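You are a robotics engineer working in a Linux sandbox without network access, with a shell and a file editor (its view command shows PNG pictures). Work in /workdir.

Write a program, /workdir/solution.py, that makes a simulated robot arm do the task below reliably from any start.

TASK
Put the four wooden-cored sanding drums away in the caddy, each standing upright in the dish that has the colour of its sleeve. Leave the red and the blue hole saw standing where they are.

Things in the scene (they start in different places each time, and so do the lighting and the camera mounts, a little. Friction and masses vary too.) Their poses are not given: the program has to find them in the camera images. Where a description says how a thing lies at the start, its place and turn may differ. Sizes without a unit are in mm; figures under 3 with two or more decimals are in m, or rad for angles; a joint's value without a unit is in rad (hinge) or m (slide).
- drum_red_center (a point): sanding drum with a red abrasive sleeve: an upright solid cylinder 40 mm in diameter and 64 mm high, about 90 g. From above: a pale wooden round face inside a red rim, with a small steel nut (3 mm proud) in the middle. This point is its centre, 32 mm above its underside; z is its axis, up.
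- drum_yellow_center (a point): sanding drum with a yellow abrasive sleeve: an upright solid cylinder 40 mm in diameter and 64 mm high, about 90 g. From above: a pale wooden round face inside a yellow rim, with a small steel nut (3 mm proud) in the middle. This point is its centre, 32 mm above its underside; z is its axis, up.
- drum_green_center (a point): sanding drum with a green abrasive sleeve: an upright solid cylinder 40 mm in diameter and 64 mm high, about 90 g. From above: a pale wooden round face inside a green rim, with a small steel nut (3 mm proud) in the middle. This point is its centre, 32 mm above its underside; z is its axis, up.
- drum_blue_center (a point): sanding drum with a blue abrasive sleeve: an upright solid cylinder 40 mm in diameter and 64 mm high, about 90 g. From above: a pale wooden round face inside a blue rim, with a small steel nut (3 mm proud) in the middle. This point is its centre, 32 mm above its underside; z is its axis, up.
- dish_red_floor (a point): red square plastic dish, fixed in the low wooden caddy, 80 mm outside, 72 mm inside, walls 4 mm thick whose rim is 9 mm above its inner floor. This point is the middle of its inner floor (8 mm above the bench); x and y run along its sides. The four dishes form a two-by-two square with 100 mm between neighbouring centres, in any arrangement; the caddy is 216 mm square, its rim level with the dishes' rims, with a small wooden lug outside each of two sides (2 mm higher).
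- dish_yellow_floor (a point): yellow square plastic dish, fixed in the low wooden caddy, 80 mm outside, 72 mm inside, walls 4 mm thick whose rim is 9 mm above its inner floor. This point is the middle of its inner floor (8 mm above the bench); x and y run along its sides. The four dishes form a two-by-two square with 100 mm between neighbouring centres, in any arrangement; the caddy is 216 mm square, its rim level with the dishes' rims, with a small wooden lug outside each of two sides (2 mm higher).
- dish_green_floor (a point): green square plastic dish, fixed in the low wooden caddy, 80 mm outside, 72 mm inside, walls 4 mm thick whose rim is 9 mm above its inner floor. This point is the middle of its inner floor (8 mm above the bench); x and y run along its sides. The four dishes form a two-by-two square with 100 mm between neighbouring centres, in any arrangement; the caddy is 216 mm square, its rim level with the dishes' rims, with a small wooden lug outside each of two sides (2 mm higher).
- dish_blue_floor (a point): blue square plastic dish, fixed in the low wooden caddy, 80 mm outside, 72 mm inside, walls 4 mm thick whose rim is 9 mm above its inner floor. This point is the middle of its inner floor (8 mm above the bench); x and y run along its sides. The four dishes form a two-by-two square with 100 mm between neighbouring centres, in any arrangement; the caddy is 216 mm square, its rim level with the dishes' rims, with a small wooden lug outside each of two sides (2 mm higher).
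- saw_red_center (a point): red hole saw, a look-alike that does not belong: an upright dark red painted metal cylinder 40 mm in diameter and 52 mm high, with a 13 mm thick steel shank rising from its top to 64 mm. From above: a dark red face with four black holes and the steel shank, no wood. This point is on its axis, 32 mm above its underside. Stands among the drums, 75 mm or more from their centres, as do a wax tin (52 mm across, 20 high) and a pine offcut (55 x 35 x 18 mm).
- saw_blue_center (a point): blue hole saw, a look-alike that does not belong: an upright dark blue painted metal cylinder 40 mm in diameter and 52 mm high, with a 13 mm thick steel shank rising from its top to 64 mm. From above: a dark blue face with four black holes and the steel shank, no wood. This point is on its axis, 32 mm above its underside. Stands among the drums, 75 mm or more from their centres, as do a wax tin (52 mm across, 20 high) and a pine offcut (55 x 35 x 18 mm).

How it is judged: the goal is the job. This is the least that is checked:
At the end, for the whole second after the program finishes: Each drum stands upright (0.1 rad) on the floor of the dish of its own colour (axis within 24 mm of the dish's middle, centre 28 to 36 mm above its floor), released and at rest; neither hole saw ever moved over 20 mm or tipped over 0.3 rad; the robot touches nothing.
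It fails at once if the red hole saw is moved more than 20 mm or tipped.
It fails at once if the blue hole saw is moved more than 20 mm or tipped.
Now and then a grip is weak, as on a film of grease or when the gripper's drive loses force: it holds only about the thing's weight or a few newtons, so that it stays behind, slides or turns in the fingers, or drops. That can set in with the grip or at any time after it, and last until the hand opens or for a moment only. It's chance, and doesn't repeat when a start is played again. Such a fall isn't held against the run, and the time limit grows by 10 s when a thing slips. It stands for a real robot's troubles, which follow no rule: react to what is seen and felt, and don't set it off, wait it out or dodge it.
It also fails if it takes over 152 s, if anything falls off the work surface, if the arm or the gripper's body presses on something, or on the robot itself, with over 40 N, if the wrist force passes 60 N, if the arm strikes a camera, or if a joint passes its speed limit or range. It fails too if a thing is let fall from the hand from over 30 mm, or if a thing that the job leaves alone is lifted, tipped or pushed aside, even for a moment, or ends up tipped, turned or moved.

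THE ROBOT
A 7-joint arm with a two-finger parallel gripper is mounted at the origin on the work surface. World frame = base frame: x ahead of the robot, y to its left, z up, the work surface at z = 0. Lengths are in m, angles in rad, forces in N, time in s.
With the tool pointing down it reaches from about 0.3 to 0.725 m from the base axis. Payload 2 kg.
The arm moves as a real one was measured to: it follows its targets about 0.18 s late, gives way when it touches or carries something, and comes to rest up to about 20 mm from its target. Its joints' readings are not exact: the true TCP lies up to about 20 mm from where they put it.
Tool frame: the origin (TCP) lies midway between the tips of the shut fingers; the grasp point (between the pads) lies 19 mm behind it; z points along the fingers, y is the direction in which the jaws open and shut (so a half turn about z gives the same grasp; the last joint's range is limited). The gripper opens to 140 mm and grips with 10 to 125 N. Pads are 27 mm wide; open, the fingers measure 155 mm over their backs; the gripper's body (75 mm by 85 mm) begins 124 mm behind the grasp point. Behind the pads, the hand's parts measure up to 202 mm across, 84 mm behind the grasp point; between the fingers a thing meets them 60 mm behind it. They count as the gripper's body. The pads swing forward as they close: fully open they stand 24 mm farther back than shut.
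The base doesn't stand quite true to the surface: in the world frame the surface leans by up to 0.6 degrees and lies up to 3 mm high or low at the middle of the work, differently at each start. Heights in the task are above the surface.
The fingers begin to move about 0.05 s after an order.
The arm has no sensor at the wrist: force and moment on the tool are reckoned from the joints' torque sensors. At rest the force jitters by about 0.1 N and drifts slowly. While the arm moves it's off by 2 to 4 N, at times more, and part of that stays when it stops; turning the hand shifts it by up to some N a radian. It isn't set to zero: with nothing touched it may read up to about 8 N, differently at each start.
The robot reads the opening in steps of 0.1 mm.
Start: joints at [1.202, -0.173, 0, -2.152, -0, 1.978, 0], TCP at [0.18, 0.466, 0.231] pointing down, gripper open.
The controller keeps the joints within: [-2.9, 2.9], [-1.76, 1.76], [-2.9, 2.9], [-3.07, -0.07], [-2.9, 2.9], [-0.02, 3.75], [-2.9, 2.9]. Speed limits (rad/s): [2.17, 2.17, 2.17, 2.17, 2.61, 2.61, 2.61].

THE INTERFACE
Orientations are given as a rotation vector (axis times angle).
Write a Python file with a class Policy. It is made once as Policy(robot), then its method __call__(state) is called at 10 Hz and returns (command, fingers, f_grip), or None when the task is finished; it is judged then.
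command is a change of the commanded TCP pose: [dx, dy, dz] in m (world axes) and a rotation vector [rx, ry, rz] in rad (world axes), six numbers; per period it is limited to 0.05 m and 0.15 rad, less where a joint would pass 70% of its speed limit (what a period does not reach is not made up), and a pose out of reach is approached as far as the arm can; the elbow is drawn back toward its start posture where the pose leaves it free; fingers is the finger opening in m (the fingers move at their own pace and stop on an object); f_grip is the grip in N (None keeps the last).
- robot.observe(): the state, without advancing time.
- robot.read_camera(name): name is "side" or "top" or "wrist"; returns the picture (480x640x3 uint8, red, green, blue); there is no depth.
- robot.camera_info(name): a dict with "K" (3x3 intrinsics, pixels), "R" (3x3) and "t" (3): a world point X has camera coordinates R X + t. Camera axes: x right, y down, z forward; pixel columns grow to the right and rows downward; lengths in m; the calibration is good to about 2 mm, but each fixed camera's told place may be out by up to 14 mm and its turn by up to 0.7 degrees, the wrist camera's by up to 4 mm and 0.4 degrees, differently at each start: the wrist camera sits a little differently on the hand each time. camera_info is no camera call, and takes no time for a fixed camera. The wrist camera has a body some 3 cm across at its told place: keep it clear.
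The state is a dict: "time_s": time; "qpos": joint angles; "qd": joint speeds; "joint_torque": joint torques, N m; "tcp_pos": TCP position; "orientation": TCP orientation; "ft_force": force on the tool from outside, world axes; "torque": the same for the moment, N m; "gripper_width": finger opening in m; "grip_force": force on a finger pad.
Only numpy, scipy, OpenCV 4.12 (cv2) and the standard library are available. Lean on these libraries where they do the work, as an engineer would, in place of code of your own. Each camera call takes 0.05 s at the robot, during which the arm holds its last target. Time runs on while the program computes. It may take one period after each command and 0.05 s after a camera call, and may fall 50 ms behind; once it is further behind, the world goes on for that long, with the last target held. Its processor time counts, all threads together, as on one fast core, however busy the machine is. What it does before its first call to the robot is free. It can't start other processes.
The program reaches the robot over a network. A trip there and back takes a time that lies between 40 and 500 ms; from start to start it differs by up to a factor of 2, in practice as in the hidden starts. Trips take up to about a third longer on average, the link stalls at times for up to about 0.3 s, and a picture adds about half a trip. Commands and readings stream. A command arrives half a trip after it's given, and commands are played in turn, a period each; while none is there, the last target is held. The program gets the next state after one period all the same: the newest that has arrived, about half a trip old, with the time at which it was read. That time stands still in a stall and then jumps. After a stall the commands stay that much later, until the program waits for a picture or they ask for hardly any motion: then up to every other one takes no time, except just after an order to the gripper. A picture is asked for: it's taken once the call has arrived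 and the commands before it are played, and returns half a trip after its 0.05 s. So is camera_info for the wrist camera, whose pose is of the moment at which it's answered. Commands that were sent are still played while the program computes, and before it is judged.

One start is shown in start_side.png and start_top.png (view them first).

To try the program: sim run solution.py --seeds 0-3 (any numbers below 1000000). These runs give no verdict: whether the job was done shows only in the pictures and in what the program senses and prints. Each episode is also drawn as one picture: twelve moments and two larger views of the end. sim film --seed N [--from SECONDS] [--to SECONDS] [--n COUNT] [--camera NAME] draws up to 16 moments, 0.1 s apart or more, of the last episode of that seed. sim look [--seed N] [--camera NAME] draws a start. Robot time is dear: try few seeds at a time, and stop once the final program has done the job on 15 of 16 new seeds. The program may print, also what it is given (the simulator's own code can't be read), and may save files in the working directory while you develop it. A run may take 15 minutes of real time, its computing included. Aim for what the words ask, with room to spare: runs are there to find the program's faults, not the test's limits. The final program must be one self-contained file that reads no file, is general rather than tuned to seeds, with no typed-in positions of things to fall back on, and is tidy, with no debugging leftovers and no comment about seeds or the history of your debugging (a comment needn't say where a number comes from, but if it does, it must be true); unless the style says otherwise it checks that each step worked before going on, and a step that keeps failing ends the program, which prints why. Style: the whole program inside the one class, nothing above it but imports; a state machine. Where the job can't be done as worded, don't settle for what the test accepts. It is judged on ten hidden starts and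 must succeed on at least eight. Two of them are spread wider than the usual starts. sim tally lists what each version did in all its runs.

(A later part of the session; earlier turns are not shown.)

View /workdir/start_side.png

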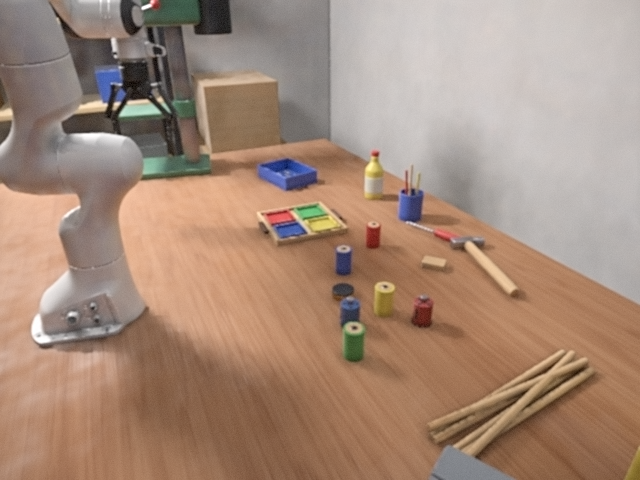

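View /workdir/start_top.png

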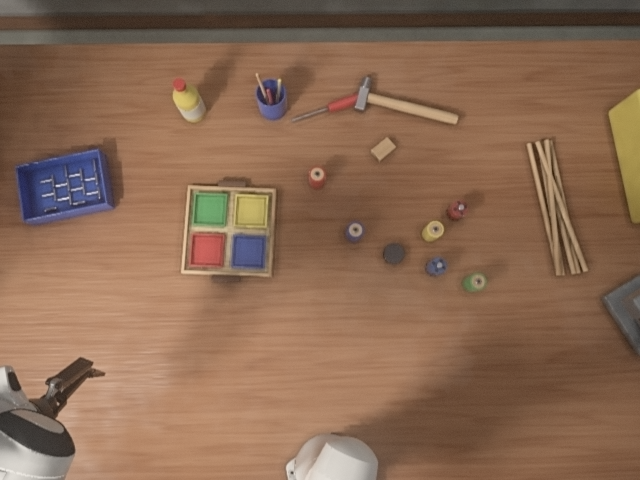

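```bash
cd /workdir; cat > solution.py <<'E'
from collections import deque
from types import SimpleNamespace

import cv2
import numpy as np
from scipy.ndimage import map_coordinates
from scipy.optimize import least_squares
from scipy.spatial.transform import Rotation


class Policy:
    """Puts four sanding drums into the dishes of their colours.

    A state machine. Each state_* method is a generator that yields one motion command per
    period and returns the name of the next state (None ends the program):

        calibrate > survey > choose > approach > grasp > lift > carry > place > check > choose
        choose > review > end
        after a slip:  lost > search > approach,  or  lift > put_aside > search

    Everything is measured with the wrist camera from close by, just before it is needed, so that
    the error of the arm's readings cancels. A drum's pose is the centre of its top face (pos) and
    the direction from its foot to its top (axis).
    """

    # The things (m).
    DRUM_RADIUS, DRUM_HEIGHT, CORE_RADIUS = 0.020, 0.064, 0.016
    DISH_HALF, DISH_PITCH, DISH_FLOOR, DISH_RIM, CADDY_HALF = 0.040, 0.100, 0.008, 0.017, 0.108
    # Hue ranges (degrees), in pictures whose hue is shifted to put the bench at BENCH_HUE.
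    BENCH_HUE = 21.0
    HUES = {"red": (-25, 12), "yellow": (43, 62), "green": (62, 170), "blue": (195, 275)}
    WOOD_HUE = (24, 41)

    # The robot.
    PERIOD = 0.1
    UP = np.array([0.0, 0.0, 1.0])
    REACH = (0.28, 0.74)
    WRIST_REACH, WRIST_HEIGHT, WRIST_OFFSET = (0.22, 0.69), 0.37, 0.088
    MAX_TURN = 2.65  # of the hand, from pointing away from the base
    PAD_HALF, FULL_OPENING = 0.0135, 0.140

    # The way of working.
    OPENING, SQUEEZE, GRIP_FORCE = 0.068, 0.025, 40.0
    GRIP_DEPTH = 0.036  # how far the fingertips reach down a standing drum's side
    SURVEY_RADIUS, SURVEY_HEIGHT, SEARCH_HEIGHT, HOVER_HEIGHT = 0.48, 0.32, 0.22, 0.125
    CARRY_HEIGHT = 0.090  # of the carried drum's foot
    FAST, CARRY_SPEED, SLOW, TOUCH_SPEED, TURN_RATE = 0.45, 0.25, 0.12, 0.02, 1.3
    TOUCH_FORCE, BUMP_FORCE = 3.5, 14.0
    LYING = 0.8  # a drum tilted more than this counts as lying
    MAX_TRIES = 8

    def __init__(self, robot):
        self.robot = robot
        self.state = None
        self.target_pos = self.target_rot = None  # the pose commanded so far
        self.fingers = self.FULL_OPENING
        self.trip = 0.0
        self.lens = self.mount_pos = self.mount_rot = None
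        self.hue_shift = 0.0
        self.stops = []  # bearings of the survey's views
        self.caddy = None
        self.things = []
        self.stowed = set()
        self.tries = dict.fromkeys(self.HUES, 0)
        self.colour = None  # of the drum being worked on
        self.held = None  # its pose in the tool frame
        self.last_seen = None  # where to look for it first
        self.machine = self.run()

    def __call__(self, state):
        self.state = state
        command = next(self.machine, None)
        return None if command is None else (command, self.fingers, self.GRIP_FORCE)

    def run(self):
        name = "calibrate"
        while name is not None:
            name = yield from getattr(self, "state_" + name)()

    def say(self, text):
        print(f"{self.state['time_s']:6.1f} s: {text}")

    def give_up(self, why):
        self.say("giving up: " + why)

    # ------------------------------------------------------------------ states

    def state_calibrate(self):
        """Find the network's trip time, the bench's hue and where the wrist camera really sits."""
        self.target_pos, self.target_rot = self.tcp()
        info = self.robot.camera_info("wrist")
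        rot = np.array(info["R"]).T
        self.lens = np.array(info["K"])
        self.mount_pos = self.target_rot.inv().apply(-rot @ np.array(info["t"]) - self.target_pos)
        self.mount_rot = self.target_rot.inv().as_matrix() @ rot
        view = self.look()
        self.hue_shift = self.BENCH_HUE - np.median(view.hue[view.clear])
        self.mount_pos = self.mount_pos + self.mount_error(view.rgb)
        yield np.zeros(6)
        return "survey"

    def state_survey(self):
        """Sweep the wrist camera over the part of the bench where the top camera sees colour."""
        bearings = self.coloured_bearings()
        if len(bearings) == 0:
            return self.give_up("the top camera shows nothing coloured within reach")
        first, last = bearings.max() - 0.2, bearings.min() + 0.15
        self.stops = np.linspace(first, last, int(np.ceil(abs(first - last) / 0.45)) + 1)
        dishes = {}
        for sweep, radius in ((self.stops, self.SURVEY_RADIUS), (self.stops[::-1] + 0.15, self.SURVEY_RADIUS + 0.07)):
            for bearing in sweep:
                yield from self.fly(self.at_height(radius * self.heading(bearing), self.SURVEY_HEIGHT),
                                    self.pointing_down(bearing))
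                view = self.look()
                self.update_things(view)
                for colour, dish in self.find_dishes(view).items():
                    if colour not in dishes or dish.offset < dishes[colour].offset:
                        dishes[colour] = dish
            missing = [f"{c} dish" for c in self.HUES if c not in dishes]
            missing += [f"{c} drum" for c in self.HUES if self.thing("drum", c) is None]
            if not missing:
                return "choose" if self.locate_caddy(dishes) else self.give_up("the dishes do not form a square")
        return self.give_up("could not find the " + ", ".join(missing))

    def state_choose(self):
        """Take the waiting drum nearest to the caddy, which clears the way for the others."""
        yield np.zeros(6)
        waiting = [self.thing("drum", c) for c in self.HUES if c not in self.stowed]
        if not waiting:
            return "review"
        self.colour = min(waiting, key=lambda d: self.flat_distance(d.pos, self.caddy.pos)).colour
        return "approach"

    def state_approach(self):
        """Bring the open fingers to just above the drum, correcting from the pictures."""
        self.tries[self.colour] += 1
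        if self.tries[self.colour] > self.MAX_TRIES:
            return self.give_up(f"the {self.colour} drum is not in its dish after {self.MAX_TRIES} tries")
        drum = self.thing("drum", self.colour)
        self.last_seen = self.middle(drum)
        self.fingers = self.OPENING
        grasp = self.plan_grasp(drum)
        yield from self.fly(self.at_height(grasp.above, self.HOVER_HEIGHT), grasp.rot)
        for _ in range(4):
            view = self.look()
            self.update_things(view)
            drum = self.find_drum(view, drum)
            if drum is None:
                return "search"
            self.enter(drum)
            grasp = self.plan_grasp(drum, self.target_rot)
            error = grasp.above - self.tcp()[0]
            if np.hypot(*error[:2]) < 0.006 and abs(error[2]) < 0.012 and self.angle(grasp.rot, self.target_rot) < 0.12:
                return "grasp"
            if self.angle(grasp.rot, self.target_rot) > 0.05:
                yield from self.fly(self.at_height(grasp.above, self.HOVER_HEIGHT), grasp.rot)
            if (yield from self.servo(grasp.above, self.bumped())):
                break
        self.say(f"could not line up with the {self.colour} drum")
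        return "retreat"

    def state_grasp(self):
        """Lower the fingers around the drum, close them and check the opening and the force."""
        drum = self.thing("drum", self.colour)
        goal = self.plan_grasp(drum, self.target_rot).pos
        lying = self.tilt(drum.axis) > self.LYING
        bumped = yield from self.servo(goal + 0.012 * lying * self.UP, self.bumped())
        if bumped:
            self.say(f"bumped into something at the {self.colour} drum")
            return "retreat"
        if lying:
            yield from self.touch_down(goal[2])
        yield from self.set_fingers(self.SQUEEZE)
        if abs(self.state["gripper_width"] - 2 * self.DRUM_RADIUS) > 0.005 or self.grip_is_weak():
            self.say(f"no firm grip on the {self.colour} drum")
            return "retreat"
        pos, rot = self.tcp()
        self.held = self.in_hand(rot.inv().apply(drum.pos - pos), rot.inv().apply(drum.axis))
        return "lift"

    def state_lift(self):
        """Lift the drum above everything on the bench and see that it came along."""
        gripped = self.held
        yield from self.move(self.at_height(self.target_pos, self.HOVER_HEIGHT), stop=self.dropped)
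        self.held = self.find_held(self.look(), gripped)
        if self.dropped():
            return "lost"
        if self.held is None or self.held.tilt > 0.35:
            return "put_aside"
        if self.held.top[2] - gripped.top[2] > 0.012 or self.grip_is_weak():
            self.say(f"the {self.colour} drum is slipping; setting it back down")
            yield from self.set_down(self.last_seen - self.DRUM_HEIGHT / 2 * self.UP)
            return "retreat"
        return "carry"

    def state_carry(self):
        dish = self.dish(self.colour)
        rot = self.upright_rotation(self.bearing(dish) + np.clip(self.turn_of(self.target_rot, dish), -1.2, 1.2))
        yield from self.carry_to(dish, rot)
        return "lost" if self.dropped() else "place"

    def state_place(self):
        """Measure drum and dish in one picture, then lower the drum until it touches the floor."""
        view = self.look()
        self.held = self.find_held(view, self.held)
        if self.dropped():
            return "lost"
        if self.held is None or self.held.tilt > 0.45:
            return "put_aside"
        self.refine_caddy(view)
        rot = self.upright_rotation(self.yaw_of(self.target_rot))
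        if self.angle(rot, self.target_rot) > 0.05:
            yield from self.move(self.at_height(self.dish(self.colour), self.CARRY_HEIGHT) - rot.apply(self.held.foot), rot)
        yield from self.set_down(self.dish(self.colour))
        yield from self.set_fingers(self.OPENING)
        return "check"

    def state_check(self):
        """Rise and see that the drum stands upright in its dish."""
        self.last_seen = self.dish(self.colour)
        yield from self.rise()
        view = self.look()
        self.update_things(view)
        self.refine_caddy(view)
        drum = self.standing_drum(view, self.colour)
        if drum is None or not self.stands_in_dish(drum):
            self.say(f"the {self.colour} drum does not stand properly in its dish")
            return "search"
        return self.count_as_stowed()

    def state_review(self):
        """Look at the whole caddy once more: a later drum may have knocked an earlier one."""
        self.fingers = self.FULL_OPENING
        bearing = self.bearing(self.caddy.pos)
        yield from self.fly(self.at_height(self.caddy.pos + 0.04 * self.heading(bearing), self.SEARCH_HEIGHT),
                            self.pointing_down(bearing))
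        view = self.look()
        self.refine_caddy(view)
        for colour in self.HUES:
            drum = self.standing_drum(view, colour)
            if drum is None or not self.stands_in_dish(drum):
                self.stowed.remove(colour)
                self.colour, self.last_seen = colour, self.dish(colour)
                self.tries[colour] += 2
                if self.tries[colour] > self.MAX_TRIES:
                    return self.give_up(f"cannot confirm that the {colour} drum stands in its dish")
                return "search"
        self.say("all four drums stand in their dishes")
        return None

    def state_retreat(self):
        """Let go of whatever stands between the fingers and start over."""
        yield from self.set_fingers(self.OPENING)
        yield from self.rise()
        return "approach"

    def state_lost(self):
        self.say(f"the {self.colour} drum slipped out of the fingers")
        self.last_seen = self.tcp()[0]
        yield from self.rise()
        return "search"

    def state_put_aside(self):
        """Stand a drum that is held crosswise on a free part of the bench, to be gripped anew from above."""
        self.say(f"the {self.colour} drum is not upright in the hand; setting it on the bench")
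        known = self.held is not None
        if not known:
            self.held = self.in_hand([0, 0, -0.01], [0, 0, -1])
        spot, rot = self.free_spot()
        yield from self.carry_to(spot, rot)
        if self.dropped():
            return "lost"
        yield from self.set_down(spot, margin=0.025, depth=0.025 if known else 0.045)
        yield from self.set_fingers(self.OPENING + 0.01)
        yield from self.rise()
        self.last_seen = spot
        self.enter(self.drum_at(self.colour, spot + self.DRUM_HEIGHT * self.UP, self.UP))
        return "approach" if known else "search"

    def state_search(self):
        """Find the drum again, standing or lying: first where it was last, then over the whole bench."""
        self.fingers = self.FULL_OPENING
        sweep = [(self.SURVEY_RADIUS + 0.03) * self.heading(b) for b in np.r_[self.stops, self.stops[0] + 0.4, self.stops[-1] - 0.4]]
        sweep.sort(key=lambda p: self.flat_distance(p, self.last_seen))
        for pos, height in [(self.last_seen, self.SEARCH_HEIGHT)] + [(p, self.SURVEY_HEIGHT) for p in sweep]:
            view = yield from self.look_down_on(pos, height)
            drum = self.standing_drum(view, self.colour) or self.lying_drum(view)
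            if drum is not None and self.flat_distance(self.middle(drum), view.pos) > 0.12:
                view = yield from self.look_down_on(self.middle(drum), self.SEARCH_HEIGHT)
                drum = self.standing_drum(view, self.colour) or self.lying_drum(view)
            if drum is None:
                continue
            if not self.REACH[0] < np.hypot(*self.middle(drum)[:2]) < self.REACH[1] + 0.02:
                return self.give_up(f"the {self.colour} drum has rolled out of reach")
            self.enter(drum)
            if self.tilt(drum.axis) > self.LYING:
                return "find_top"
            self.refine_caddy(view)
            return self.count_as_stowed() if self.stands_in_dish(drum) else "approach"
        return self.give_up(f"cannot find the {self.colour} drum")

    def state_find_top(self):
        """Look at the ends of a lying drum until the one with the nut is found."""
        self.say(f"the {self.colour} drum lies on its side")
        rough = self.thing("drum", self.colour)
        self.last_seen = self.middle(rough)
        self.fingers = self.OPENING
        for turn in (0, np.pi, np.pi / 2, -np.pi / 2):
            axis = self.heading(self.bearing(rough.axis) + turn)
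            guess = self.drum_at(self.colour, self.last_seen + self.DRUM_HEIGHT / 2 * axis, axis)
            grasp = self.plan_grasp(guess)
            yield from self.fly(self.at_height(grasp.above, self.HOVER_HEIGHT), grasp.rot)
            drum = self.find_drum(self.look(), guess)
            if drum is not None:
                self.enter(drum)
                return "approach"
        self.tries[self.colour] += 3
        if self.tries[self.colour] > self.MAX_TRIES:
            return self.give_up(f"cannot find the top of the lying {self.colour} drum")
        return "search"

    def count_as_stowed(self):
        self.say(f"the {self.colour} drum stands in its dish")
        self.stowed.add(self.colour)
        return "choose"

    # ------------------------------------------------------------------ motion

    def tcp(self):
        return np.array(self.state["tcp_pos"], float), Rotation.from_rotvec(self.state["orientation"])

    def step(self, pos, rot):
        """The command that takes the target to this pose."""
        command = np.r_[pos - self.target_pos, (rot * self.target_rot.inv()).as_rotvec()]
        self.target_pos, self.target_rot = np.array(pos), rot
        return command

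    def follow(self, path, rot, speed, stop=None):
        """Glide along a polyline while turning to rot, and come to rest; stop() may cut it short.

        Yaw and lean are blended separately, so the last joint never turns through its limit.
        """
        first, last = (np.r_[self.lean_of(r).as_rotvec(), self.bearing(p) + self.turn_of(r, p)]
                       for r, p in ((self.target_rot, path[0]), (rot, path[-1])))
        along = np.r_[0, np.cumsum(np.linalg.norm(np.diff(path, axis=0), axis=1))]
        turn = np.linalg.norm(last - first) + 0.6 * np.linalg.norm(last[:3] - first[:3])
        duration = max(1.5 * along[-1] / speed, np.sqrt(6 * along[-1] / 1.5), 1.5 * turn / self.TURN_RATE, self.PERIOD)
        for u in np.linspace(0, 1, int(np.ceil(duration / self.PERIOD)) + 1)[1:]:
            if stop and stop():
                break
            share = u * u * (3 - 2 * u)
            pos = np.array([np.interp(share * along[-1], along, path[:, i]) for i in range(3)])
            blend = first + share * (last - first)
            yield self.step(pos, Rotation.from_rotvec(blend[:3]) * self.pointing_down(blend[3]))
        yield from self.settle()

    def move(self, goal, rot=None, speed=CARRY_SPEED, stop=None, path=None):
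        """Go to a pose; once more if the controller cut the commands short."""
        rot = self.target_rot if rot is None else rot
        for _ in range(2):
            yield from self.follow(np.array([self.target_pos, goal]) if path is None else path, rot, speed, stop)
            pos, turned = self.tcp()
            if (stop and stop()) or (np.linalg.norm(pos - goal) < 0.03 and self.angle(turned, rot) < 0.08):
                return
            self.target_pos, self.target_rot, path = pos, turned, None

    def rise(self):
        """Go straight up until the fingers are above everything on the bench."""
        if self.target_pos[2] < self.bench_level() + self.HOVER_HEIGHT - 0.015:
            yield from self.move(self.at_height(self.target_pos, self.HOVER_HEIGHT))

    def fly(self, goal, rot):
        """Move the empty hand over the things."""
        yield from self.rise()
        if np.linalg.norm(goal - self.target_pos) > 0.004 or self.angle(rot, self.target_rot) > 0.02:
            yield from self.move(goal, rot, self.FAST, path=self.arc(self.target_pos, goal))

    def look_down_on(self, point, height):
        """Take the wrist camera to straight above a point, as far as the arm reaches, and return its view."""
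        bearing = self.bearing(point)
        radius = np.clip(np.hypot(*point[:2]) + 0.05, self.REACH[0] + 0.05, self.REACH[1] - 0.06)
        yield from self.fly(self.at_height(radius * self.heading(bearing), height), self.pointing_down(bearing))
        view = self.look()
        self.update_things(view)
        return view

    def carry_to(self, floor, rot):
        """Take the held drum to above a point."""
        goal = self.at_height(floor, self.CARRY_HEIGHT) - rot.apply(self.held.foot)
        yield from self.move(goal, rot, self.CARRY_SPEED, self.dropped, self.route(self.target_pos, goal))

    def servo(self, goal, stop):
        """Bring the measured TCP to goal, sideways first. True if stop() cut it short.

        The arm sticks some millimetres off its target, so the error is fed back; the steps that
        are still on their way are counted as made, which keeps the delayed loop from swinging.
        """
        pending = deque(maxlen=int(round((self.trip + 0.3) / self.PERIOD)))
        deadline = self.state["time_s"] + 2.5 + 2 * self.trip + np.linalg.norm(goal - self.tcp()[0]) / self.SLOW
        before = -1.0
        while self.state["time_s"] < deadline:
            if stop():
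                yield self.step(self.target_pos - sum(pending), self.target_rot)
                yield from self.settle()
                return True
            if self.state["time_s"] == before:
                yield np.zeros(6)
                continue
            before = self.state["time_s"]
            error = goal - self.tcp()[0]
            if np.hypot(*error[:2]) < 0.003 and abs(error[2]) < 0.004:
                break
            error = error - sum(pending)
            limit = self.SLOW * self.PERIOD
            change = np.clip(0.45 * error, -limit, limit)
            change[2] *= np.clip(1.5 - np.hypot(*error[:2]) / 0.01, 0, 1)
            pending.append(change)
            yield self.step(self.target_pos + change, self.target_rot)
        yield from self.settle(0.0)
        return False

    def touch_down(self, lowest):
        """Creep down until contact is felt or the TCP is at a height; then take the load off."""
        free = self.state["ft_force"][2]
        floor = self.target_pos[2] + lowest - self.tcp()[0][2]
        before = -1.0
        while self.target_pos[2] > floor:
            if self.state["ft_force"][2] - free > self.TOUCH_FORCE:
                yield self.step(self.target_pos + self.TOUCH_SPEED * (self.trip + 0.15) * self.UP, self.target_rot)
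                break
            fresh, before = self.state["time_s"] > before, self.state["time_s"]
            yield self.step(self.target_pos - fresh * self.TOUCH_SPEED * self.PERIOD * self.UP, self.target_rot)
        yield from self.settle(0.1)

    def set_down(self, floor, margin=0.014, depth=0.016):
        """Lower the held drum onto a point, feeling for it from margin above to depth below."""
        goal = floor - self.tcp()[1].apply(self.held.foot)
        if not (yield from self.servo(goal + margin * self.UP, self.bumped())):
            yield from self.touch_down(goal[2] - depth)

    def settle(self, least=0.3):
        """Hold the target until the commands have been played and the hand is at rest."""
        start = self.state["time_s"]
        while True:
            then, (pos, rot) = self.state["time_s"], self.tcp()
            yield np.zeros(6)
            now = self.state["time_s"]
            moved = np.linalg.norm(self.tcp()[0] - pos) + 0.15 * self.angle(self.tcp()[1], rot)
            waited = now - start - self.trip
            if waited > 2.0 or (waited > least and moved < 0.012 * (now - then)):
                return

    def set_fingers(self, opening):
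        """Order an opening and wait until the fingers have reached it or grip something."""
        self.fingers = opening
        start = self.state["time_s"]
        while self.state["time_s"] < start + self.trip + 1.2:
            yield np.zeros(6)
            if abs(self.state["gripper_width"] - opening) < 0.002:
                return
            if opening == self.SQUEEZE and not self.grip_is_weak():
                yield from self.settle(0.0)
                return

    def grip_is_weak(self):
        return self.state["grip_force"] < 0.5 * self.GRIP_FORCE

    def dropped(self):
        return self.state["gripper_width"] < self.SQUEEZE + 0.003

    def bumped(self):
        """A test for a force well beyond the present one."""
        free = np.array(self.state["ft_force"])
        return lambda: np.linalg.norm(self.state["ft_force"] - free) > self.BUMP_FORCE

    # ------------------------------------------------------------------ geometry

    @staticmethod
    def heading(angle):
        return np.stack([np.cos(angle), np.sin(angle), np.zeros_like(angle)], -1)

    @staticmethod
    def bearing(vector):
        return np.arctan2(vector[1], vector[0])

    @staticmethod
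    def wrap(angle):
        return (angle + np.pi) % (2 * np.pi) - np.pi

    @staticmethod
    def tilt(axis):
        return np.arccos(np.clip(axis[2], -1, 1))

    @staticmethod
    def angle(a, b):
        return (a * b.inv()).magnitude()

    @staticmethod
    def flat_distance(a, b):
        return np.linalg.norm((a - b)[..., :2], axis=-1)

    @staticmethod
    def pointing_down(yaw, pitch=0.0):
        """A turn of the hand; with a positive pitch its body leans toward the tool's x axis."""
        return Rotation.from_euler("ZYX", [yaw, pitch, np.pi])

    @staticmethod
    def turn_onto(a, b):
        """The smallest rotation that takes unit vector a to unit vector b."""
        return Rotation.from_quat(np.r_[np.cross(a, b), 1 + np.dot(a, b)])

    def lean_of(self, rot):
        return self.turn_onto(self.UP, rot.apply(-self.UP))

    def yaw_of(self, rot):
        return self.bearing((self.lean_of(rot).inv() * rot).apply([1, 0, 0]))

    def turn_of(self, rot, pos):
        """The hand's yaw, counted from the direction in which the arm reaches out to pos."""
        return self.wrap(self.yaw_of(rot) - self.bearing(pos))

    def arc(self, start, goal):
        """A path that swings about the base and so keeps its distance from it."""
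        polar = np.linspace(*([np.hypot(*p[:2]), self.bearing(p), p[2]] for p in (start, goal)), 30)
        return polar[:, :1] * self.heading(polar[:, 1]) + polar[:, 2:] * self.UP

    # ------------------------------------------------------------------ the map

    def bench_level(self):
        return 0.0 if self.caddy is None else self.caddy.pos[2] - self.DISH_RIM

    def at_height(self, pos, height):
        return np.array([pos[0], pos[1], self.bench_level() + height])

    def to_caddy(self, points):
        """Points in the caddy's frame, whose origin is level with the rims."""
        flat = np.reshape(points - self.caddy.pos, (-1, 3))
        return Rotation.from_euler("z", -self.caddy.yaw).apply(flat).reshape(np.shape(points))

    def off_caddy(self, points):
        """How far points lie outside the caddy."""
        return np.abs(self.to_caddy(points)[..., :2]).max(-1) - self.CADDY_HALF

    def dish(self, colour):
        """The middle of a dish's floor."""
        centre = self.caddy.pos + Rotation.from_euler("z", self.caddy.yaw).apply(self.caddy.slots[colour])
        return centre - (self.DISH_RIM - self.DISH_FLOOR) * self.UP

    def stands_in_dish(self, drum):
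        offset = self.to_caddy(drum.pos) - self.caddy.slots[drum.colour]
        return np.abs(offset[:2]).max() < 0.019 and np.hypot(*offset[:2]) < 0.020 and self.tilt(drum.axis) < 0.15

    def drum_at(self, colour, pos, axis):
        return SimpleNamespace(kind="drum", colour=colour, pos=pos, axis=axis, radius=self.DRUM_RADIUS, range=0.5)

    def middle(self, drum):
        return drum.pos - self.DRUM_HEIGHT / 2 * drum.axis

    def in_hand(self, top, axis):
        """A drum's pose in the tool frame; the pads let it turn about y only."""
        axis = np.array([axis[0], 0, axis[2]]) / np.hypot(axis[0], axis[2])
        return SimpleNamespace(top=np.array(top), axis=axis, tilt=self.tilt(-axis), foot=top - self.DRUM_HEIGHT * axis)

    def thing(self, kind, colour):
        return next((t for t in self.things if (t.kind, t.colour) == (kind, colour)), None)

    def enter(self, new):
        self.things = [t for t in self.things if (t.kind, t.colour) != (new.kind, new.colour)] + [new]

    def obstacles(self):
        return [t for t in self.things if (t.kind, t.colour) != ("drum", self.colour)]

    def room(self, points, low_allowance=0.0):
        """The distance from points to the nearest thing other than the drum being worked on."""
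        return np.min([self.flat_distance(points, t.pos) - t.radius + low_allowance * (t.kind == "low")
                       for t in self.obstacles()], 0)

    def update_things(self, view):
        """Enter a picture's things in the map; of two sightings the one from nearer counts."""
        for new in self.standing_things(view):
            new.range = np.linalg.norm(new.pos - view.pos) + self.flat_distance(new.pos, view.pos)
            old = self.thing(new.kind, new.colour)
            if old is None or new.range < old.range + 0.03 or self.flat_distance(new.pos, old.pos) > 0.03:
                self.enter(new)
        for new in self.low_things(view):
            if all(self.flat_distance(t.pos, new.pos) > 0.045 for t in self.things):
                self.things.append(new)

    # ------------------------------------------------------------------ planning

    def plan_grasp(self, drum, present=None):
        """The hand's turn (rot) and the TCP when gripping (pos) and just before (above).

        A standing drum is gripped along its axis, at the present yaw if one is given, or else
        with the fingers as far from its neighbours as can be.
        """
        if self.tilt(drum.axis) > self.LYING:
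            return self.plan_lying_grasp(drum)
        if present is None:
            turns = np.linspace(-np.pi / 2, np.pi / 2, 37)
            yaws = self.bearing(drum.pos) + turns
            fingers = drum.pos + self.heading(yaws + np.pi / 2)[:, None] * np.array([[-0.055], [-0.04], [0.04], [0.055]])
            yaw = yaws[np.argmax(np.minimum(self.room(fingers, 0.02).min(1), 0.04) - 0.004 * np.abs(turns))]
        else:
            yaw = self.yaw_of(present)
        axis = drum.axis if self.tilt(drum.axis) > 0.17 and drum.range > 0.49 else self.UP
        return SimpleNamespace(rot=self.turn_onto(self.UP, axis) * self.pointing_down(yaw),
                               pos=drum.pos - self.GRIP_DEPTH * axis, above=drum.pos + 0.014 * axis)

    def plan_lying_grasp(self, drum):
        """Grip across the drum, leaning toward its top as far as the arm allows: the rest of the
        quarter turn that stands it up is then a lean the other way."""
        middle = self.middle(drum)
        toward, outward = self.heading(self.bearing(drum.axis)), self.heading(self.bearing(middle))
        yaw = self.bearing(middle) + np.clip(self.wrap(self.bearing(-toward) - self.bearing(middle)), -self.MAX_TURN, self.MAX_TURN)
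        for lean in np.linspace(0.52, 0.22, 7):
            wrist = middle + self.WRIST_HEIGHT * np.sin(lean) * toward - self.WRIST_OFFSET * np.cos(lean) * outward
            if self.WRIST_REACH[0] < np.hypot(*wrist[:2]) < self.WRIST_REACH[1]:
                break
        rot = self.pointing_down(yaw, -lean)
        pos = middle + 0.005 * drum.axis + rot.apply([0, 0, 0.014])
        return SimpleNamespace(rot=rot, pos=pos, above=pos + 0.07 * self.UP)

    def upright_rotation(self, yaw):
        """The hand's turn that holds the drum upright, or as nearly as is safe for the wrist."""
        pitch = np.arctan2(-self.held.axis[0], -self.held.axis[2]) if self.held.tilt > 0.12 else 0.0
        return self.pointing_down(yaw, np.clip(pitch, -1.33, 1.33))

    def free_spot(self):
        """A point on the bench, and the hand's turn, with room for the drum and for the leaning hand."""
        options = []
        for bearing in np.linspace(self.stops[-1] - 0.1, self.stops[0] + 0.5, 22):
            for radius in (0.40, 0.45, 0.50, 0.55):
                for side in (-np.pi / 2, np.pi / 2):
                    spot = self.at_height(radius * self.heading(bearing), 0.0)
                    rot = self.upright_rotation(bearing + side)
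                    hand = spot + np.linspace(0.05, 0.22, 5)[:, None] * rot.apply(-self.UP)
                    room = min(self.room(spot) - 0.085, self.off_caddy(spot) - 0.06, self.room(hand, 0.04).min() - 0.09, 0.02)
                    effort = (self.flat_distance(spot, self.target_pos) + 0.5 * self.flat_distance(spot, self.caddy.pos)
                              + 0.1 * abs(side - self.turn_of(self.target_rot, self.target_pos)))
                    options.append((room - 0.02 * effort, spot, rot))
        return max(options, key=lambda option: option[0])[1:]

    def route(self, start, goal):
        """A smooth curve from start to goal that passes over as few things as it can, saws least of all."""
        side = self.heading(self.bearing(goal - start) + np.pi / 2)
        bends = np.stack(np.meshgrid(*[np.linspace(-0.24, 0.24, 13)] * 2), -1).reshape(-1, 2, 1, 1)
        u = np.linspace(0, 1, 40)[:, None]
        paths = start + u * (goal - start) + 3 * u * (1 - u) * ((1 - u) * bends[:, 0] + u * bends[:, 1]) * side
        cost = 1 + 1.5 * (self.off_caddy(paths) < self.DRUM_RADIUS)
        for other in self.obstacles():
            gap = self.flat_distance(paths, other.pos) - other.radius - self.DRUM_RADIUS
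            cost = cost + (40 if other.kind == "saw" else 12) * np.clip(1 - gap / 0.05, 0, None) ** 2
        radius = np.linalg.norm(paths[..., :2], axis=-1)
        cost = cost + 100 * ((radius < self.REACH[0] + 0.05) | (radius > self.REACH[1] - 0.04))
        lengths = np.linalg.norm(np.diff(paths, axis=1), axis=-1)
        return paths[np.argmin((cost[:, 1:] * lengths).sum(1))]

    # ------------------------------------------------------------------ pictures

    def look(self):
        """A wrist picture with the camera's pose; the arm must be at rest. It also times the network."""
        asked = self.robot.observe()["time_s"]
        rgb = self.robot.read_camera("wrist")
        self.state = self.robot.observe()
        trip = np.clip((self.state["time_s"] - asked - 0.05) / 1.5, 0.05, 0.6)
        self.trip = 0.7 * self.trip + 0.3 * trip if self.trip else trip
        pos, rot = self.tcp()
        view = self.make_view(rgb, self.lens, pos + rot.apply(self.mount_pos), rot.as_matrix() @ self.mount_rot)
        view.clear = self.clear_of_hand(view)
        return view

    def make_view(self, rgb, lens, pos, rot):
        rgb = rgb.astype(np.float32) / 255
        hue, sat, val = cv2.split(cv2.cvtColor(cv2.GaussianBlur(rgb, (3, 3), 0.6), cv2.COLOR_RGB2HSV))
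        hue = (hue + np.float32(self.hue_shift + 60)) % 360 - 60
        return SimpleNamespace(rgb=rgb, hue=hue, sat=sat, val=val, lens=lens, pos=pos, rot=rot, standing=None)

    @staticmethod
    def project(view, points):
        pixels = (points - view.pos) @ view.rot @ view.lens.T
        return pixels[..., :2] / pixels[..., 2:]

    @staticmethod
    def onto_plane(view, pixels, point, normal=UP):
        """Where the pixels' rays meet a plane."""
        pixels = np.asarray(pixels, float)
        rays = np.concatenate([pixels, np.ones_like(pixels[..., :1])], -1) @ np.linalg.inv(view.lens).T @ view.rot.T
        return view.pos + rays * ((point - view.pos) @ normal / (rays @ normal))[..., None]

    def sample(self, image, pixels, order=1):
        """An image's values at pixels; zero outside it."""
        if image.ndim == 3:
            return np.stack([self.sample(image[..., i], pixels) for i in range(3)], -1)
        if image.dtype == bool:
            return self.sample(image.view(np.uint8), pixels) > 0.5
        return map_coordinates(image, [pixels[..., 1], pixels[..., 0]], output=np.float32, order=order)

    def sharpen_edges(self, view, edges, steps):
        """Move rough edge pixels to where the colour is halfway between that a step before and a step after."""
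        along = np.linspace(-1, 1, 21)[:, None]
        for _ in range(2):
            rgb = self.sample(view.rgb, edges[:, None] + along * steps[:, None])
            before, change = rgb[:, :3].mean(1), rgb[:, -3:].mean(1) - rgb[:, :3].mean(1)
            share = np.einsum("nkc,nc->nk", rgb - before[:, None], change) / (np.sum(change ** 2, 1)[:, None] + 1e-6)
            edges = edges + (1 - 2 * np.clip(3 * share - 1, 0, 1).mean(1))[:, None] * steps
        return edges

    @staticmethod
    def blobs(mask, least_area, opening=3):
        """The outer outlines of a mask's patches, also of those that lie within others."""
        mask = cv2.morphologyEx(mask.astype(np.uint8), cv2.MORPH_OPEN, np.ones((opening, opening), np.uint8))
        contours = cv2.findContours(mask, cv2.RETR_LIST, cv2.CHAIN_APPROX_NONE)[0]
        return [c[:, 0] for c in contours if -cv2.contourArea(c, oriented=True) >= least_area]

    def colour_mask(self, view, colour):
        low, high = self.HUES[colour]
        return (view.hue > low) & (view.hue < high) & (view.sat > 0.18) & (view.val > 0.12)

    def pad_setback(self, opening):
        """How far the fingertips stand behind the TCP: they swing on an arc."""
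        return 0.024 * (max(opening, 0.0) / self.FULL_OPENING) ** 2.3

    def clear_of_hand(self, view):
        """The pixels that are neither at the picture's border nor behind a finger."""
        pos, rot = self.tcp()
        half, tip = self.state["gripper_width"] / 2, -self.pad_setback(self.state["gripper_width"])
        # Cross-sections of a finger: half width in x, inner and outer y, z.
        sections = [(0.0155, half - 0.002, half + 0.010, tip + 0.002), (0.0155, half - 0.002, half + 0.014, tip - 0.055),
                    (0.018, half - 0.002, half + 0.030, tip - 0.070), (0.020, 0.6 * half, half + 0.045, tip - 0.110)]
        clear = np.zeros(view.hue.shape, np.uint8)
        clear[3:-3, 3:-3] = 1
        for side in (-1, 1):
            for pair in zip(sections, sections[1:]):
                corners = [(x, side * y, z) for w, *ys, z in pair for x in (-w, w) for y in ys]
                cv2.fillConvexPoly(clear, cv2.convexHull(np.int32(self.project(view, pos + rot.apply(corners)))), 0)
        return clear > 0

    def mount_error(self, rgb):
        """The shift of the wrist camera that lays the open fingertips' outline on the picture."""
        half, tip, pad = self.FULL_OPENING / 2, -self.pad_setback(self.FULL_OPENING), self.PAD_HALF
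        camera = SimpleNamespace(lens=self.lens, pos=self.mount_pos, rot=self.mount_rot)
        points, outward = [], []
        for side in (-1, 1):
            corners = np.array([(-pad, half + 0.006, tip), (-pad, half, tip), (pad, half, tip), (pad, half, tip - 0.03)])
            corners[:, 1] *= side
            for a, b in zip(corners, corners[1:]):
                du, dv = self.project(camera, b) - self.project(camera, a)
                points += list(np.linspace(a, b, 10)[1:-1])
                outward += [side * np.array([dv, -du]) / np.hypot(du, dv)] * 8
        points, outward = np.array(points), 1.5 * np.array(outward)
        light = np.sqrt(cv2.GaussianBlur(rgb[..., 0], (0, 0), 1.0))
        best = np.zeros(3)
        for span, count in ((0.008, 17), (0.001, 9)):
            shifts = best + np.stack(np.meshgrid(*[np.linspace(-span, span, count)] * 3), -1).reshape(-1, 3)
            pixels = self.project(camera, points - shifts[:, None])
            contrast = (self.sample(light, pixels + outward) - self.sample(light, pixels - outward)).mean(1)
            best = shifts[np.argmax(contrast)]
        return best if contrast.max() > 0.06 else np.zeros(3)

    def coloured_bearings(self):
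        """The bearings, from the robot's base, of what the top camera sees in colour within reach."""
        info = self.robot.camera_info("top")
        rot = np.array(info["R"]).T
        view = self.make_view(self.robot.read_camera("top"), np.array(info["K"]), -rot @ np.array(info["t"]), rot)
        coloured = (np.abs(view.hue - np.median(view.hue)) > 8) & (view.sat > 0.28) & (view.val > 0.25)
        bearings = []
        for outline in self.blobs(coloured, 12, 2):
            points = self.onto_plane(view, outline, 0.04 * self.UP)
            if self.REACH[0] < np.hypot(*points.mean(0)[:2]) < self.REACH[1]:
                bearings += list(self.bearing(points.T))
        bearings = np.array(bearings)
        return bearings[np.abs(bearings - self.bearing(self.target_pos)) > 0.25]  # not the robot itself

    # ------------------------------------------------------------------ drums, saws and other things

    def steel_spots(self, view):
        """The centres of the small grey patches: drums' nuts and saws' shanks."""
        spots = [outline.mean(0) for outline in self.blobs(view.sat < 0.17, 20, 3) if len(outline) < 220]
        return [spot for spot in spots if self.sample(view.clear, spot[None])[0]]

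    def ring(self, view, centre, axis, radii):
        """Pixels of circles about an axis, as [direction, radius, (u, v)]."""
        spokes = self.turn_onto(self.UP, axis).apply(self.heading(np.linspace(0, 2 * np.pi, 48, endpoint=False)))
        return self.project(view, centre + spokes[:, None] * np.asarray(radii)[:, None])

    def materials(self, view, pixels):
        """For wood and for each colour, which of the pixels show it."""
        hue, sat = self.sample(view.hue, pixels, 0), self.sample(view.sat, pixels, 0)
        return {name: (hue > low) & (hue < high) & (sat > 0.15)
                for name, (low, high) in {**self.HUES, "wood": self.WOOD_HUE}.items()}

    def fit_face(self, view, centre, axis):
        """A drum's pose from the outline of the wooden disc in its coloured rim, given a guess; or None."""
        radii = np.arange(0.009, 0.024, 0.0002)
        seen = self.materials(view, self.ring(view, centre, axis, radii))
        colour = max(self.HUES, key=lambda c: seen[c][:, 25:55].mean())
        frame = self.turn_onto(self.UP, axis).as_matrix()
        pose = np.r_[centre, 0, 0]

        def normal(pose):
            return frame @ [pose[3], pose[4], 1] / np.sqrt(1 + pose[3] ** 2 + pose[4] ** 2)

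        def misfit(pose):
            gaps = np.linalg.norm(self.onto_plane(view, edges, pose[:3], normal(pose)) - pose[:3], axis=1)
            return np.r_[gaps - self.CORE_RADIUS, 0.0006 * pose[3:]]

        for _ in range(2):
            pixels = self.ring(view, pose[:3], normal(pose), radii)
            seen = self.materials(view, pixels)
            rays = np.flatnonzero(seen[colour][:, 10:].any(1) & (seen["wood"][:, :15].mean(1) > 0.4))
            if len(rays) < 26:
                return None
            rough = pixels[rays, 10 + seen[colour][rays, 10:].argmax(1)]
            edges = self.sharpen_edges(view, rough, pixels[rays, 40] - pixels[rays, 30])
            fit = least_squares(misfit, pose, loss="cauchy", f_scale=0.0004, x_scale=[0.001, 0.001, 0.005, 0.1, 0.1], max_nfev=15)
            pose = fit.x
        if np.sum(np.abs(fit.fun[:-2]) < 0.0005) < 24:
            return None
        return self.drum_at(colour, pose[:3], normal(pose))

    def standing_things(self, view):
        """The standing drums and the saws in a picture, by the centres of their tops."""
        if view.standing is None:
            view.standing = []
            for spot in self.steel_spots(view):
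                top = self.onto_plane(view, spot, self.at_height(view.pos, self.DRUM_HEIGHT))
                drum = self.fit_face(view, top, self.UP)
                if drum is not None:
                    if self.tilt(drum.axis) < self.LYING and abs(drum.pos[2] - top[2]) < 0.045:
                        view.standing.append(drum)
                    continue
                seen = self.materials(view, self.ring(view, top - 0.012 * self.UP, self.UP, [0.012, 0.015, 0.018]))
                for colour in ("red", "blue"):
                    if seen[colour].mean() > 0.45 and seen["wood"].mean() < 0.1 and (self.caddy is None or self.off_caddy(top) > 0.01):
                        view.standing.append(SimpleNamespace(kind="saw", colour=colour, pos=top, radius=self.DRUM_RADIUS))
        return view.standing

    def standing_drum(self, view, colour):
        return next((t for t in self.standing_things(view) if (t.kind, t.colour) == ("drum", colour)), None)

    def face_near(self, view, pos, axes, within):
        """The drum being worked on, if its nut shows near pos; its axis is sought from the given guesses."""
        for spot in self.steel_spots(view):
            sight = pos - view.pos
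            centre = self.onto_plane(view, spot, pos, sight / np.linalg.norm(sight))
            if np.linalg.norm(centre - pos) < within:
                for axis in axes:
                    drum = self.fit_face(view, centre, axis)
                    if drum is not None and drum.colour == self.colour:
                        return drum
        return None

    def find_drum(self, view, expected):
        """The drum being worked on, standing or lying as expected; or None."""
        if self.tilt(expected.axis) < self.LYING:
            return self.standing_drum(view, self.colour)
        axes = self.heading(self.bearing(expected.axis) + np.array([0, -0.6, 0.6]))
        drum = self.face_near(view, expected.pos, axes, 0.05)
        return drum if drum is not None and self.tilt(drum.axis) > self.LYING else None

    def find_held(self, view, expected):
        """The pose, in the tool frame, of the drum between the fingers; or None."""
        pos, rot = self.tcp()
        drum = self.face_near(view, pos + rot.apply(expected.top), [rot.apply(expected.axis)], 0.04)
        if drum is None:
            return None
        held = self.in_hand(*rot.inv().apply([drum.pos - pos, drum.axis]))
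        return held if abs(held.top[1]) < 0.008 and held.top[2] < 0.015 else None

    def low_things(self, view):
        """Small things, seen whole, that stand out from the bench by their hue: the tin and the offcut."""
        odd = (np.abs(view.hue - self.BENCH_HUE) > 5) | ~view.clear
        found = []
        for outline in self.blobs(odd, 300, 3):
            points = self.onto_plane(view, outline, self.at_height(view.pos, 0.02))
            centre, radius = cv2.minEnclosingCircle(np.float32(points[:, :2]))
            if 0.022 < radius < 0.045 and self.sample(view.clear, outline).all():
                found.append(SimpleNamespace(kind="low", colour=None, pos=self.at_height(centre, 0.02), radius=radius))
        return found

    def lying_drum(self, view):
        """The rough pose of the drum being worked on, lying on its side; or None.

        In a plan view, finds the drum-sized rectangle that is filled with the drum's colour, has an
        edge on every side, and covers colour that its dish and the saws do not account for.
        """
        cell, count = 0.002, 300
        grid = np.stack(np.meshgrid(*[(np.arange(count) - count / 2) * cell] * 2, [0.0]), -1)[:, :, 0]
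        grid = grid + self.at_height(view.pos, 0.03)
        pixels = np.float32(self.project(view, grid))
        pixels[(grid - view.pos) @ view.rot[:, 2] < 0.05] = -1
        colour = self.sample(self.colour_mask(view, self.colour) & view.clear, pixels)
        colour &= np.hypot(grid[..., 0], grid[..., 1]) < self.REACH[1] + 0.06
        saw = self.thing("saw", self.colour)
        for depth in np.linspace(0.01, self.DRUM_HEIGHT, 4) if saw else []:
            shadow = self.onto_plane(view, self.project(view, saw.pos - depth * self.UP), grid[0, 0])
            colour &= self.flat_distance(grid, shadow) > 0.027
        in_caddy = self.to_caddy(self.onto_plane(view, pixels, self.caddy.pos))
        stray = colour & (np.abs(in_caddy - self.caddy.slots[self.colour])[..., :2].max(-1) > self.DISH_HALF + 0.005)
        if not colour.any():
            return None
        rows, columns = (slice(max(i.min() - 8, 0), i.max() + 9) for i in np.nonzero(colour))
        grid, pixels, colour, stray = (a[rows, columns] for a in (grid, pixels, colour, stray))
        light = np.log(self.sample(cv2.GaussianBlur(view.rgb, (0, 0), 1.0), pixels) + 0.05)
        slope_x, slope_y = (cv2.Sobel(light, cv2.CV_32F, *order, scale=0.25) for order in ((1, 0), (0, 1)))
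        x, y = np.meshgrid(*[np.arange(-22, 23) * cell] * 2)

        def mean_over(image, region):
            return cv2.filter2D(np.float32(image), -1, np.float32(region / region.sum()), borderType=cv2.BORDER_CONSTANT)

        def edge_across(angle):
            slope = np.abs(slope_x * np.cos(angle) + slope_y * np.sin(angle)).max(-1)
            return cv2.dilate(np.float32(np.minimum(slope / 0.2, 1)), np.ones((2, 2), np.uint8))

        best = (-np.inf, None, None)
        for angle in np.linspace(0, np.pi, 18, endpoint=False):
            along, across = x * np.cos(angle) + y * np.sin(angle), y * np.cos(angle) - x * np.sin(angle)
            body = (np.abs(along) < 0.029) & (np.abs(across) < 0.016)
            flank, end = edge_across(angle + np.pi / 2), edge_across(angle)
            sides = [mean_over(flank, (np.abs(along) < 0.028) & (np.abs(across - s * 0.0195) < 0.0015)) for s in (-1, 1)]
            sides += [mean_over(end, (np.abs(across) < 0.015) & (np.abs(along - s * 0.033) < 0.0015)) for s in (-1, 1)]
            filled = mean_over(colour, body)
            score = (np.mean(sides, 0) + np.min(sides, 0)) / 2 + np.minimum(3 * mean_over(stray, body), 0.6) + 2 * (filled - 1)
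            peak = np.unravel_index(np.argmax(score), score.shape)
            best = max(best, (score[peak], grid[peak], self.heading(angle)), key=lambda b: b[0])
        view.score = best[0]
        score, middle, axis = best
        if score < 0.55:
            return None
        # Which end is the top: the one where steel shows, or else the one that faces away from the camera.
        axis = axis * (1 if axis @ (middle - view.pos) > 0 else -1)
        for sign in (1, -1):
            nut = self.project(view, middle + sign * self.DRUM_HEIGHT / 2 * axis)
            if any(np.linalg.norm(spot - nut) < 12 for spot in self.steel_spots(view)):
                axis = sign * axis
                break
        return self.drum_at(self.colour, middle + self.DRUM_HEIGHT / 2 * axis, axis)

    # ------------------------------------------------------------------ the caddy

    def find_dishes(self, view):
        """The dishes that a picture shows whole: coloured squares of the right size."""
        dishes = {}
        for colour in self.HUES:
            for outline in self.blobs(self.colour_mask(view, colour), 1500, 5):
                points = np.float32(self.onto_plane(view, outline, self.DISH_RIM * self.UP)[:, :2])
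                centre, sides, _ = cv2.minAreaRect(points)
                whole = self.sample(view.clear, outline).mean() > 0.95
                if whole and 0.070 < min(sides) and max(sides) < 0.095 and cv2.contourArea(points) > 0.85 * np.prod(sides):
                    pos = np.r_[centre, self.DISH_RIM]
                    dishes[colour] = SimpleNamespace(pos=pos, offset=self.flat_distance(pos, view.pos), view=view)
        return dishes

    def locate_caddy(self, dishes):
        """Set the caddy's pose, and each dish's place in it, from the four dishes. True if they fit."""
        view = min(dishes.values(), key=lambda d: d.offset).view
        dishes = {**dishes, **self.find_dishes(view)}
        centre = np.mean([d.pos for d in dishes.values()], 0)
        yaw = np.angle(-sum(np.exp(4j * self.bearing(d.pos - centre)) for d in dishes.values())) / 4
        slots = {c: np.sign(Rotation.from_euler("z", -yaw).apply(d.pos - centre)) * [1, 1, 0] * self.DISH_PITCH / 2
                 for c, d in dishes.items()}
        self.caddy = SimpleNamespace(pos=centre, yaw=yaw, slots=slots)
        self.refine_caddy(view, height_weight=0.01)
        return len({tuple(s) for s in slots.values()}) == 4 and all(
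            self.flat_distance(d.pos, self.dish(c)) < 0.03 for c, d in dishes.items())

    def refine_caddy(self, view, height_weight=0.3):
        """Fit the caddy's pose to the outer edges of the dishes' rims, if enough of them are seen."""
        offsets = np.arange(-0.022, 0.018, 0.0005)
        marks, normals, edges, steps = [], [], [], []
        turn = Rotation.from_euler("z", self.caddy.yaw)
        for colour, slot in self.caddy.slots.items():
            mask = self.colour_mask(view, colour)
            for normal in self.heading(np.arange(4) * np.pi / 2):
                local = slot + self.DISH_HALF * normal + np.linspace(-0.028, 0.028, 9)[:, None] * np.cross(self.UP, normal)
                points, outward = self.caddy.pos + turn.apply(local), turn.apply(normal)
                if (view.pos - points[0]) @ outward > 0.02:  # the wall below this edge is in sight and blurs it
                    continue
                pixels = self.project(view, points[:, None] + offsets[:, None] * outward)
                for mark, ray, inside, clear in zip(local, pixels, self.sample(mask, pixels), self.sample(view.clear, pixels)):
                    last = len(offsets) - 1 - inside[::-1].argmax()
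                    if 5 <= last < len(offsets) - 5 and clear[last - 5:last + 6].all():
                        marks.append(mark)
                        normals.append(normal)
                        edges.append(ray[last])
                        steps.append(ray[last + 5] - ray[last])
        if len(edges) < 20:
            return False
        edges = self.sharpen_edges(view, np.array(edges), np.array(steps))
        start = np.r_[self.caddy.pos, self.caddy.yaw, 0]  # the last unknown lets all rims look a little wider

        def misfit(pose):
            seen = Rotation.from_euler("z", -pose[3]).apply(self.onto_plane(view, edges, pose[:3]) - pose[:3])
            return np.sum((seen - marks) * normals, 1) - pose[4]

        pose, weights = start, np.ones(len(edges))
        prior = np.array([0.02, 0.02, height_weight, 0.005, 1.0])
        for scale in (0.006, 0.003, 0.0015, 0.001):
            pose = least_squares(lambda p: np.r_[weights * misfit(p), prior * (p - start)], pose, method="lm").x
            weights = 1 / (1 + (misfit(pose) / scale) ** 2)
        if np.sum(np.abs(misfit(pose)) < 0.002) < max(18, 0.5 * len(edges)):
            return False
        self.caddy.pos, self.caddy.yaw = pose[:3], pose[3]
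        return True
E
python3 - <<'E'
import re
h=open('/workdir/harness.txt').read()
h=h.replace("def find_held(s, v):\n        h=super().find_held(v)","def find_held(s, v, e):\n        h=super().find_held(v, e)")
h=h.replace("def refine_caddy(s, v):\n        a=s.caddy.pos.copy(); r=super().refine_caddy(v)","def refine_caddy(s, v, **k):\n        a=s.caddy.pos.copy(); r=super().refine_caddy(v, **k)")
h=h.replace("'tilt %.3f'%f.tilt","'tilt %.3f'%s.tilt(f.axis)")
h=h.replace("def find_face(s, v, c):\n        f=super().find_face(v,c)","def find_drum(s, v, c):\n        f=super().find_drum(v,c)").replace("round(float(f.tilt),3)","f.axis")
h+='''    def lying_drum(s, v):
        f=super().lying_drum(v); print('    lying', getattr(v,'score',None), f and (s.middle(f), f.axis)); return f
    def touch_down(s, z):
        f=s.state['ft_force'][2]
        yield from super().touch_down(z); print('    touch: %.4f above lowest, df %.1f'%(s.tcp()[0][2]-z, s.state['ft_force'][2]-f))
'''
open('/workdir/harness.txt','w').write(h)
E
cat > an5.py <<'E'
from lib import *
import time
log,sh=load(0)
p,v=revive(sh[0]); print(p.mount_error(v.rgb))
p,v=revive(sh[1]); print(p.locate_caddy(p.find_dishes(v)), p.caddy.pos); cad=p.caddy
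for i,s in enumerate(sh):
    p,v=revive(s); t=time.process_time()
    if s['name'] in('lift','place'):
        h=p.find_held(v,p.in_hand([0,0,-.036],[0,0,-1])); print(i,'held',h.top,h.axis)
    else: print(i,[(t.colour,t.pos.round(4).tolist(),round(float(p.tilt(t.axis)),2)) for t in p.standing_things(v) if t.kind=='drum'],[(t.pos[:2].round(2).tolist(),round(t.radius,3)) for t in p.low_things(v)])
    if s['name'] in('check','place','search'):
        p.caddy=cad; print('    ',p.refine_caddy(v),cad.pos)
    if s['name'] in('search',) or i==21:
        for c in p.HUES: p.colour=c; d=p.lying_drum(v); print('   ',c,getattr(v,'score',None),d)
    print('    t %.3f'%(time.process_time()-t))
E
OMP_NUM_THREADS=1 python3 an5.py
```

```text
[-0.0023 -0.003   0.0037]
True [0.5354 0.2726 0.0294]
0 [] []
    t 0.069
1 [] [([0.65, 0.31], 0.035)]
    t 0.088
2 [('blue', [0.6127, -0.0267, 0.0635], 0.02), ('red', [0.5609, -0.1503, 0.065], 0.02), ('green', [0.5423, -0.0469, 0.0585], 0.03), ('yellow', [0.4363, -0.1546, 0.0572], 0.07)] [([0.62, -0.03], 0.04), ([0.57, -0.16], 0.04), ([0.55, -0.05], 0.035), ([0.44, -0.16], 0.038)]
    t 0.212
3 [('blue', [0.6069, -0.0293, 0.0563], 0.02), ('red', [0.5539, -0.1537, 0.0619], 0.03), ('green', [0.5352, -0.0487, 0.0542], 0.04), ('yellow', [0.4288, -0.1562, 0.0587], 0.05)] [([0.76, -0.15], 0.032), ([0.61, -0.03], 0.037), ([0.56, -0.16], 0.033), ([0.54, -0.05], 0.032), ([0.43, -0.37], 0.036), ([0.43, -0.16], 0.028)]
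    t 0.205
4 [('red', [0.5475, -0.1532, 0.0538], 0.04), ('blue', [0.6003, -0.0276, 0.048], 0.04), ('green', [0.5285, -0.0466, 0.0466], 0.03), ('yellow', [0.4219, -0.1555, 0.0493], 0.1)] [([0.62, -0.36], 0.027), ([0.53, -0.48], 0.038), ([0.43, -0.37], 0.03), ([0.42, -0.16], 0.029)]
    t 0.295
5 [('blue', [0.6018, -0.0232, 0.0603], 0.03), ('green', [0.53, -0.0431, 0.0588], 0.03), ('red', [0.5509, -0.1484, 0.0632], 0.04)] [([0.6, -0.02], 0.03), ([0.53, -0.04], 0.027)]
    t 0.202
6 [('blue', [0.6005, -0.0217, 0.0618], 0.02), ('green', [0.5285, -0.0417, 0.0596], 0.01)] [([0.6, -0.02], 0.032), ([0.53, -0.04], 0.029)]
    t 0.168
7 [('blue', [0.6006, -0.0217, 0.0617], 0.02), ('green', [0.5285, -0.0417, 0.0596], 0.01)] [([0.6, -0.02], 0.032), ([0.53, -0.04], 0.029)]
    t 0.158
8 [('blue', [0.6007, -0.0215, 0.0616], 0.02), ('green', [0.5286, -0.0416, 0.0597], 0.01)] [([0.6, -0.02], 0.032), ([0.53, -0.04], 0.028)]
    t 0.100
9 held [ 0.0039  0.0004 -0.0338] [-0.0171  0.     -0.9999]
    t 0.044
10 held [ 0.0038  0.0004 -0.0336] [-0.0299  0.     -0.9996]
     True [0.5331 0.2707 0.0228]
    t 0.116
11 [('blue', [0.5644, 0.3293, 0.0697], 0.02)] [([0.61, 0.35], 0.033)]
     True [0.5329 0.2712 0.0233]
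    t 0.228
12 [('green', [0.532, -0.044, 0.0603], 0.04), ('yellow', [0.4271, -0.1555, 0.0552], 0.08)] [([0.53, -0.05], 0.029), ([0.43, -0.16], 0.037)]
    t 0.105
13 [('green', [0.5312, -0.0424, 0.0616], 0.03), ('yellow', [0.4265, -0.1547, 0.0564], 0.06)] [([0.54, -0.04], 0.031)]
    t 0.145
14 held [-0.0013  0.0005 -0.0356] [-0.07    0.     -0.9976]
    t 0.041
15 held [-0.0015  0.0005 -0.0363] [-0.0507  0.     -0.9987]
     True [0.5311 0.2726 0.0233]
    t 0.082
16 [('green', [0.4606, 0.3085, 0.0666], 0.05)] [([0.42, 0.24], 0.031)]
     True [0.5312 0.2715 0.0232]
    t 0.117
17 [('blue', [0.5671, 0.3332, 0.0725], 0.02), ('green', [0.462, 0.3138, 0.0687], 0.02)] [([0.43, 0.23], 0.026)]
    t 0.170
18 [('blue', [0.5601, 0.3315, 0.0846], 0.21), ('green', [0.4606, 0.3142, 0.0705], 0.01)] [([0.42, 0.24], 0.03)]
    t 0.148
19 held [-0.0011  0.0005 -0.0355] [-0.0563  0.     -0.9984]
    t 0.047
20 held [-0.0013  0.0005 -0.036 ] [-0.0581  0.     -0.9983]
     True [0.5321 0.2727 0.022 ]
    t 0.064
21 [('blue', [0.5672, 0.3309, 0.0708], 0.02)] []
     True [0.5319 0.2737 0.0249]
    red 0.5396819 None
    yellow -0.5197977 None
    green 1.4442754 namespace(kind='drum', colour='green', pos=array([0.4693, 0.2828, 0.0379]), axis=array([0.766 , 0.6428, 0.    ]), radius=0.02, range=0.5)
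    blue 0.87004244 namespace(kind='drum', colour='blue', pos=array([0.5654, 0.3688, 0.0379]), axis=array([0.6428, 0.766 , 0.    ]), radius=0.02, range=0.5)
    t 4.452
22 [('blue', [0.5694, 0.3293, 0.0694], 0.02)] [([0.64, 0.31], 0.034)]
     True [0.5344 0.2723 0.0263]
    red 0.5240299 None
    yellow 0.53932405 None
    green 1.4414862 namespace(kind='drum', colour='green', pos=array([0.4735, 0.2809, 0.0393]), axis=array([0.766 , 0.6428, 0.    ]), radius=0.02, range=0.5)
    blue 0.8731401 namespace(kind='drum', colour='blue', pos=array([0.5675, 0.3688, 0.0393]), axis=array([0.6428, 0.766 , 0.    ]), radius=0.02, range=0.5)
    t 4.709
```

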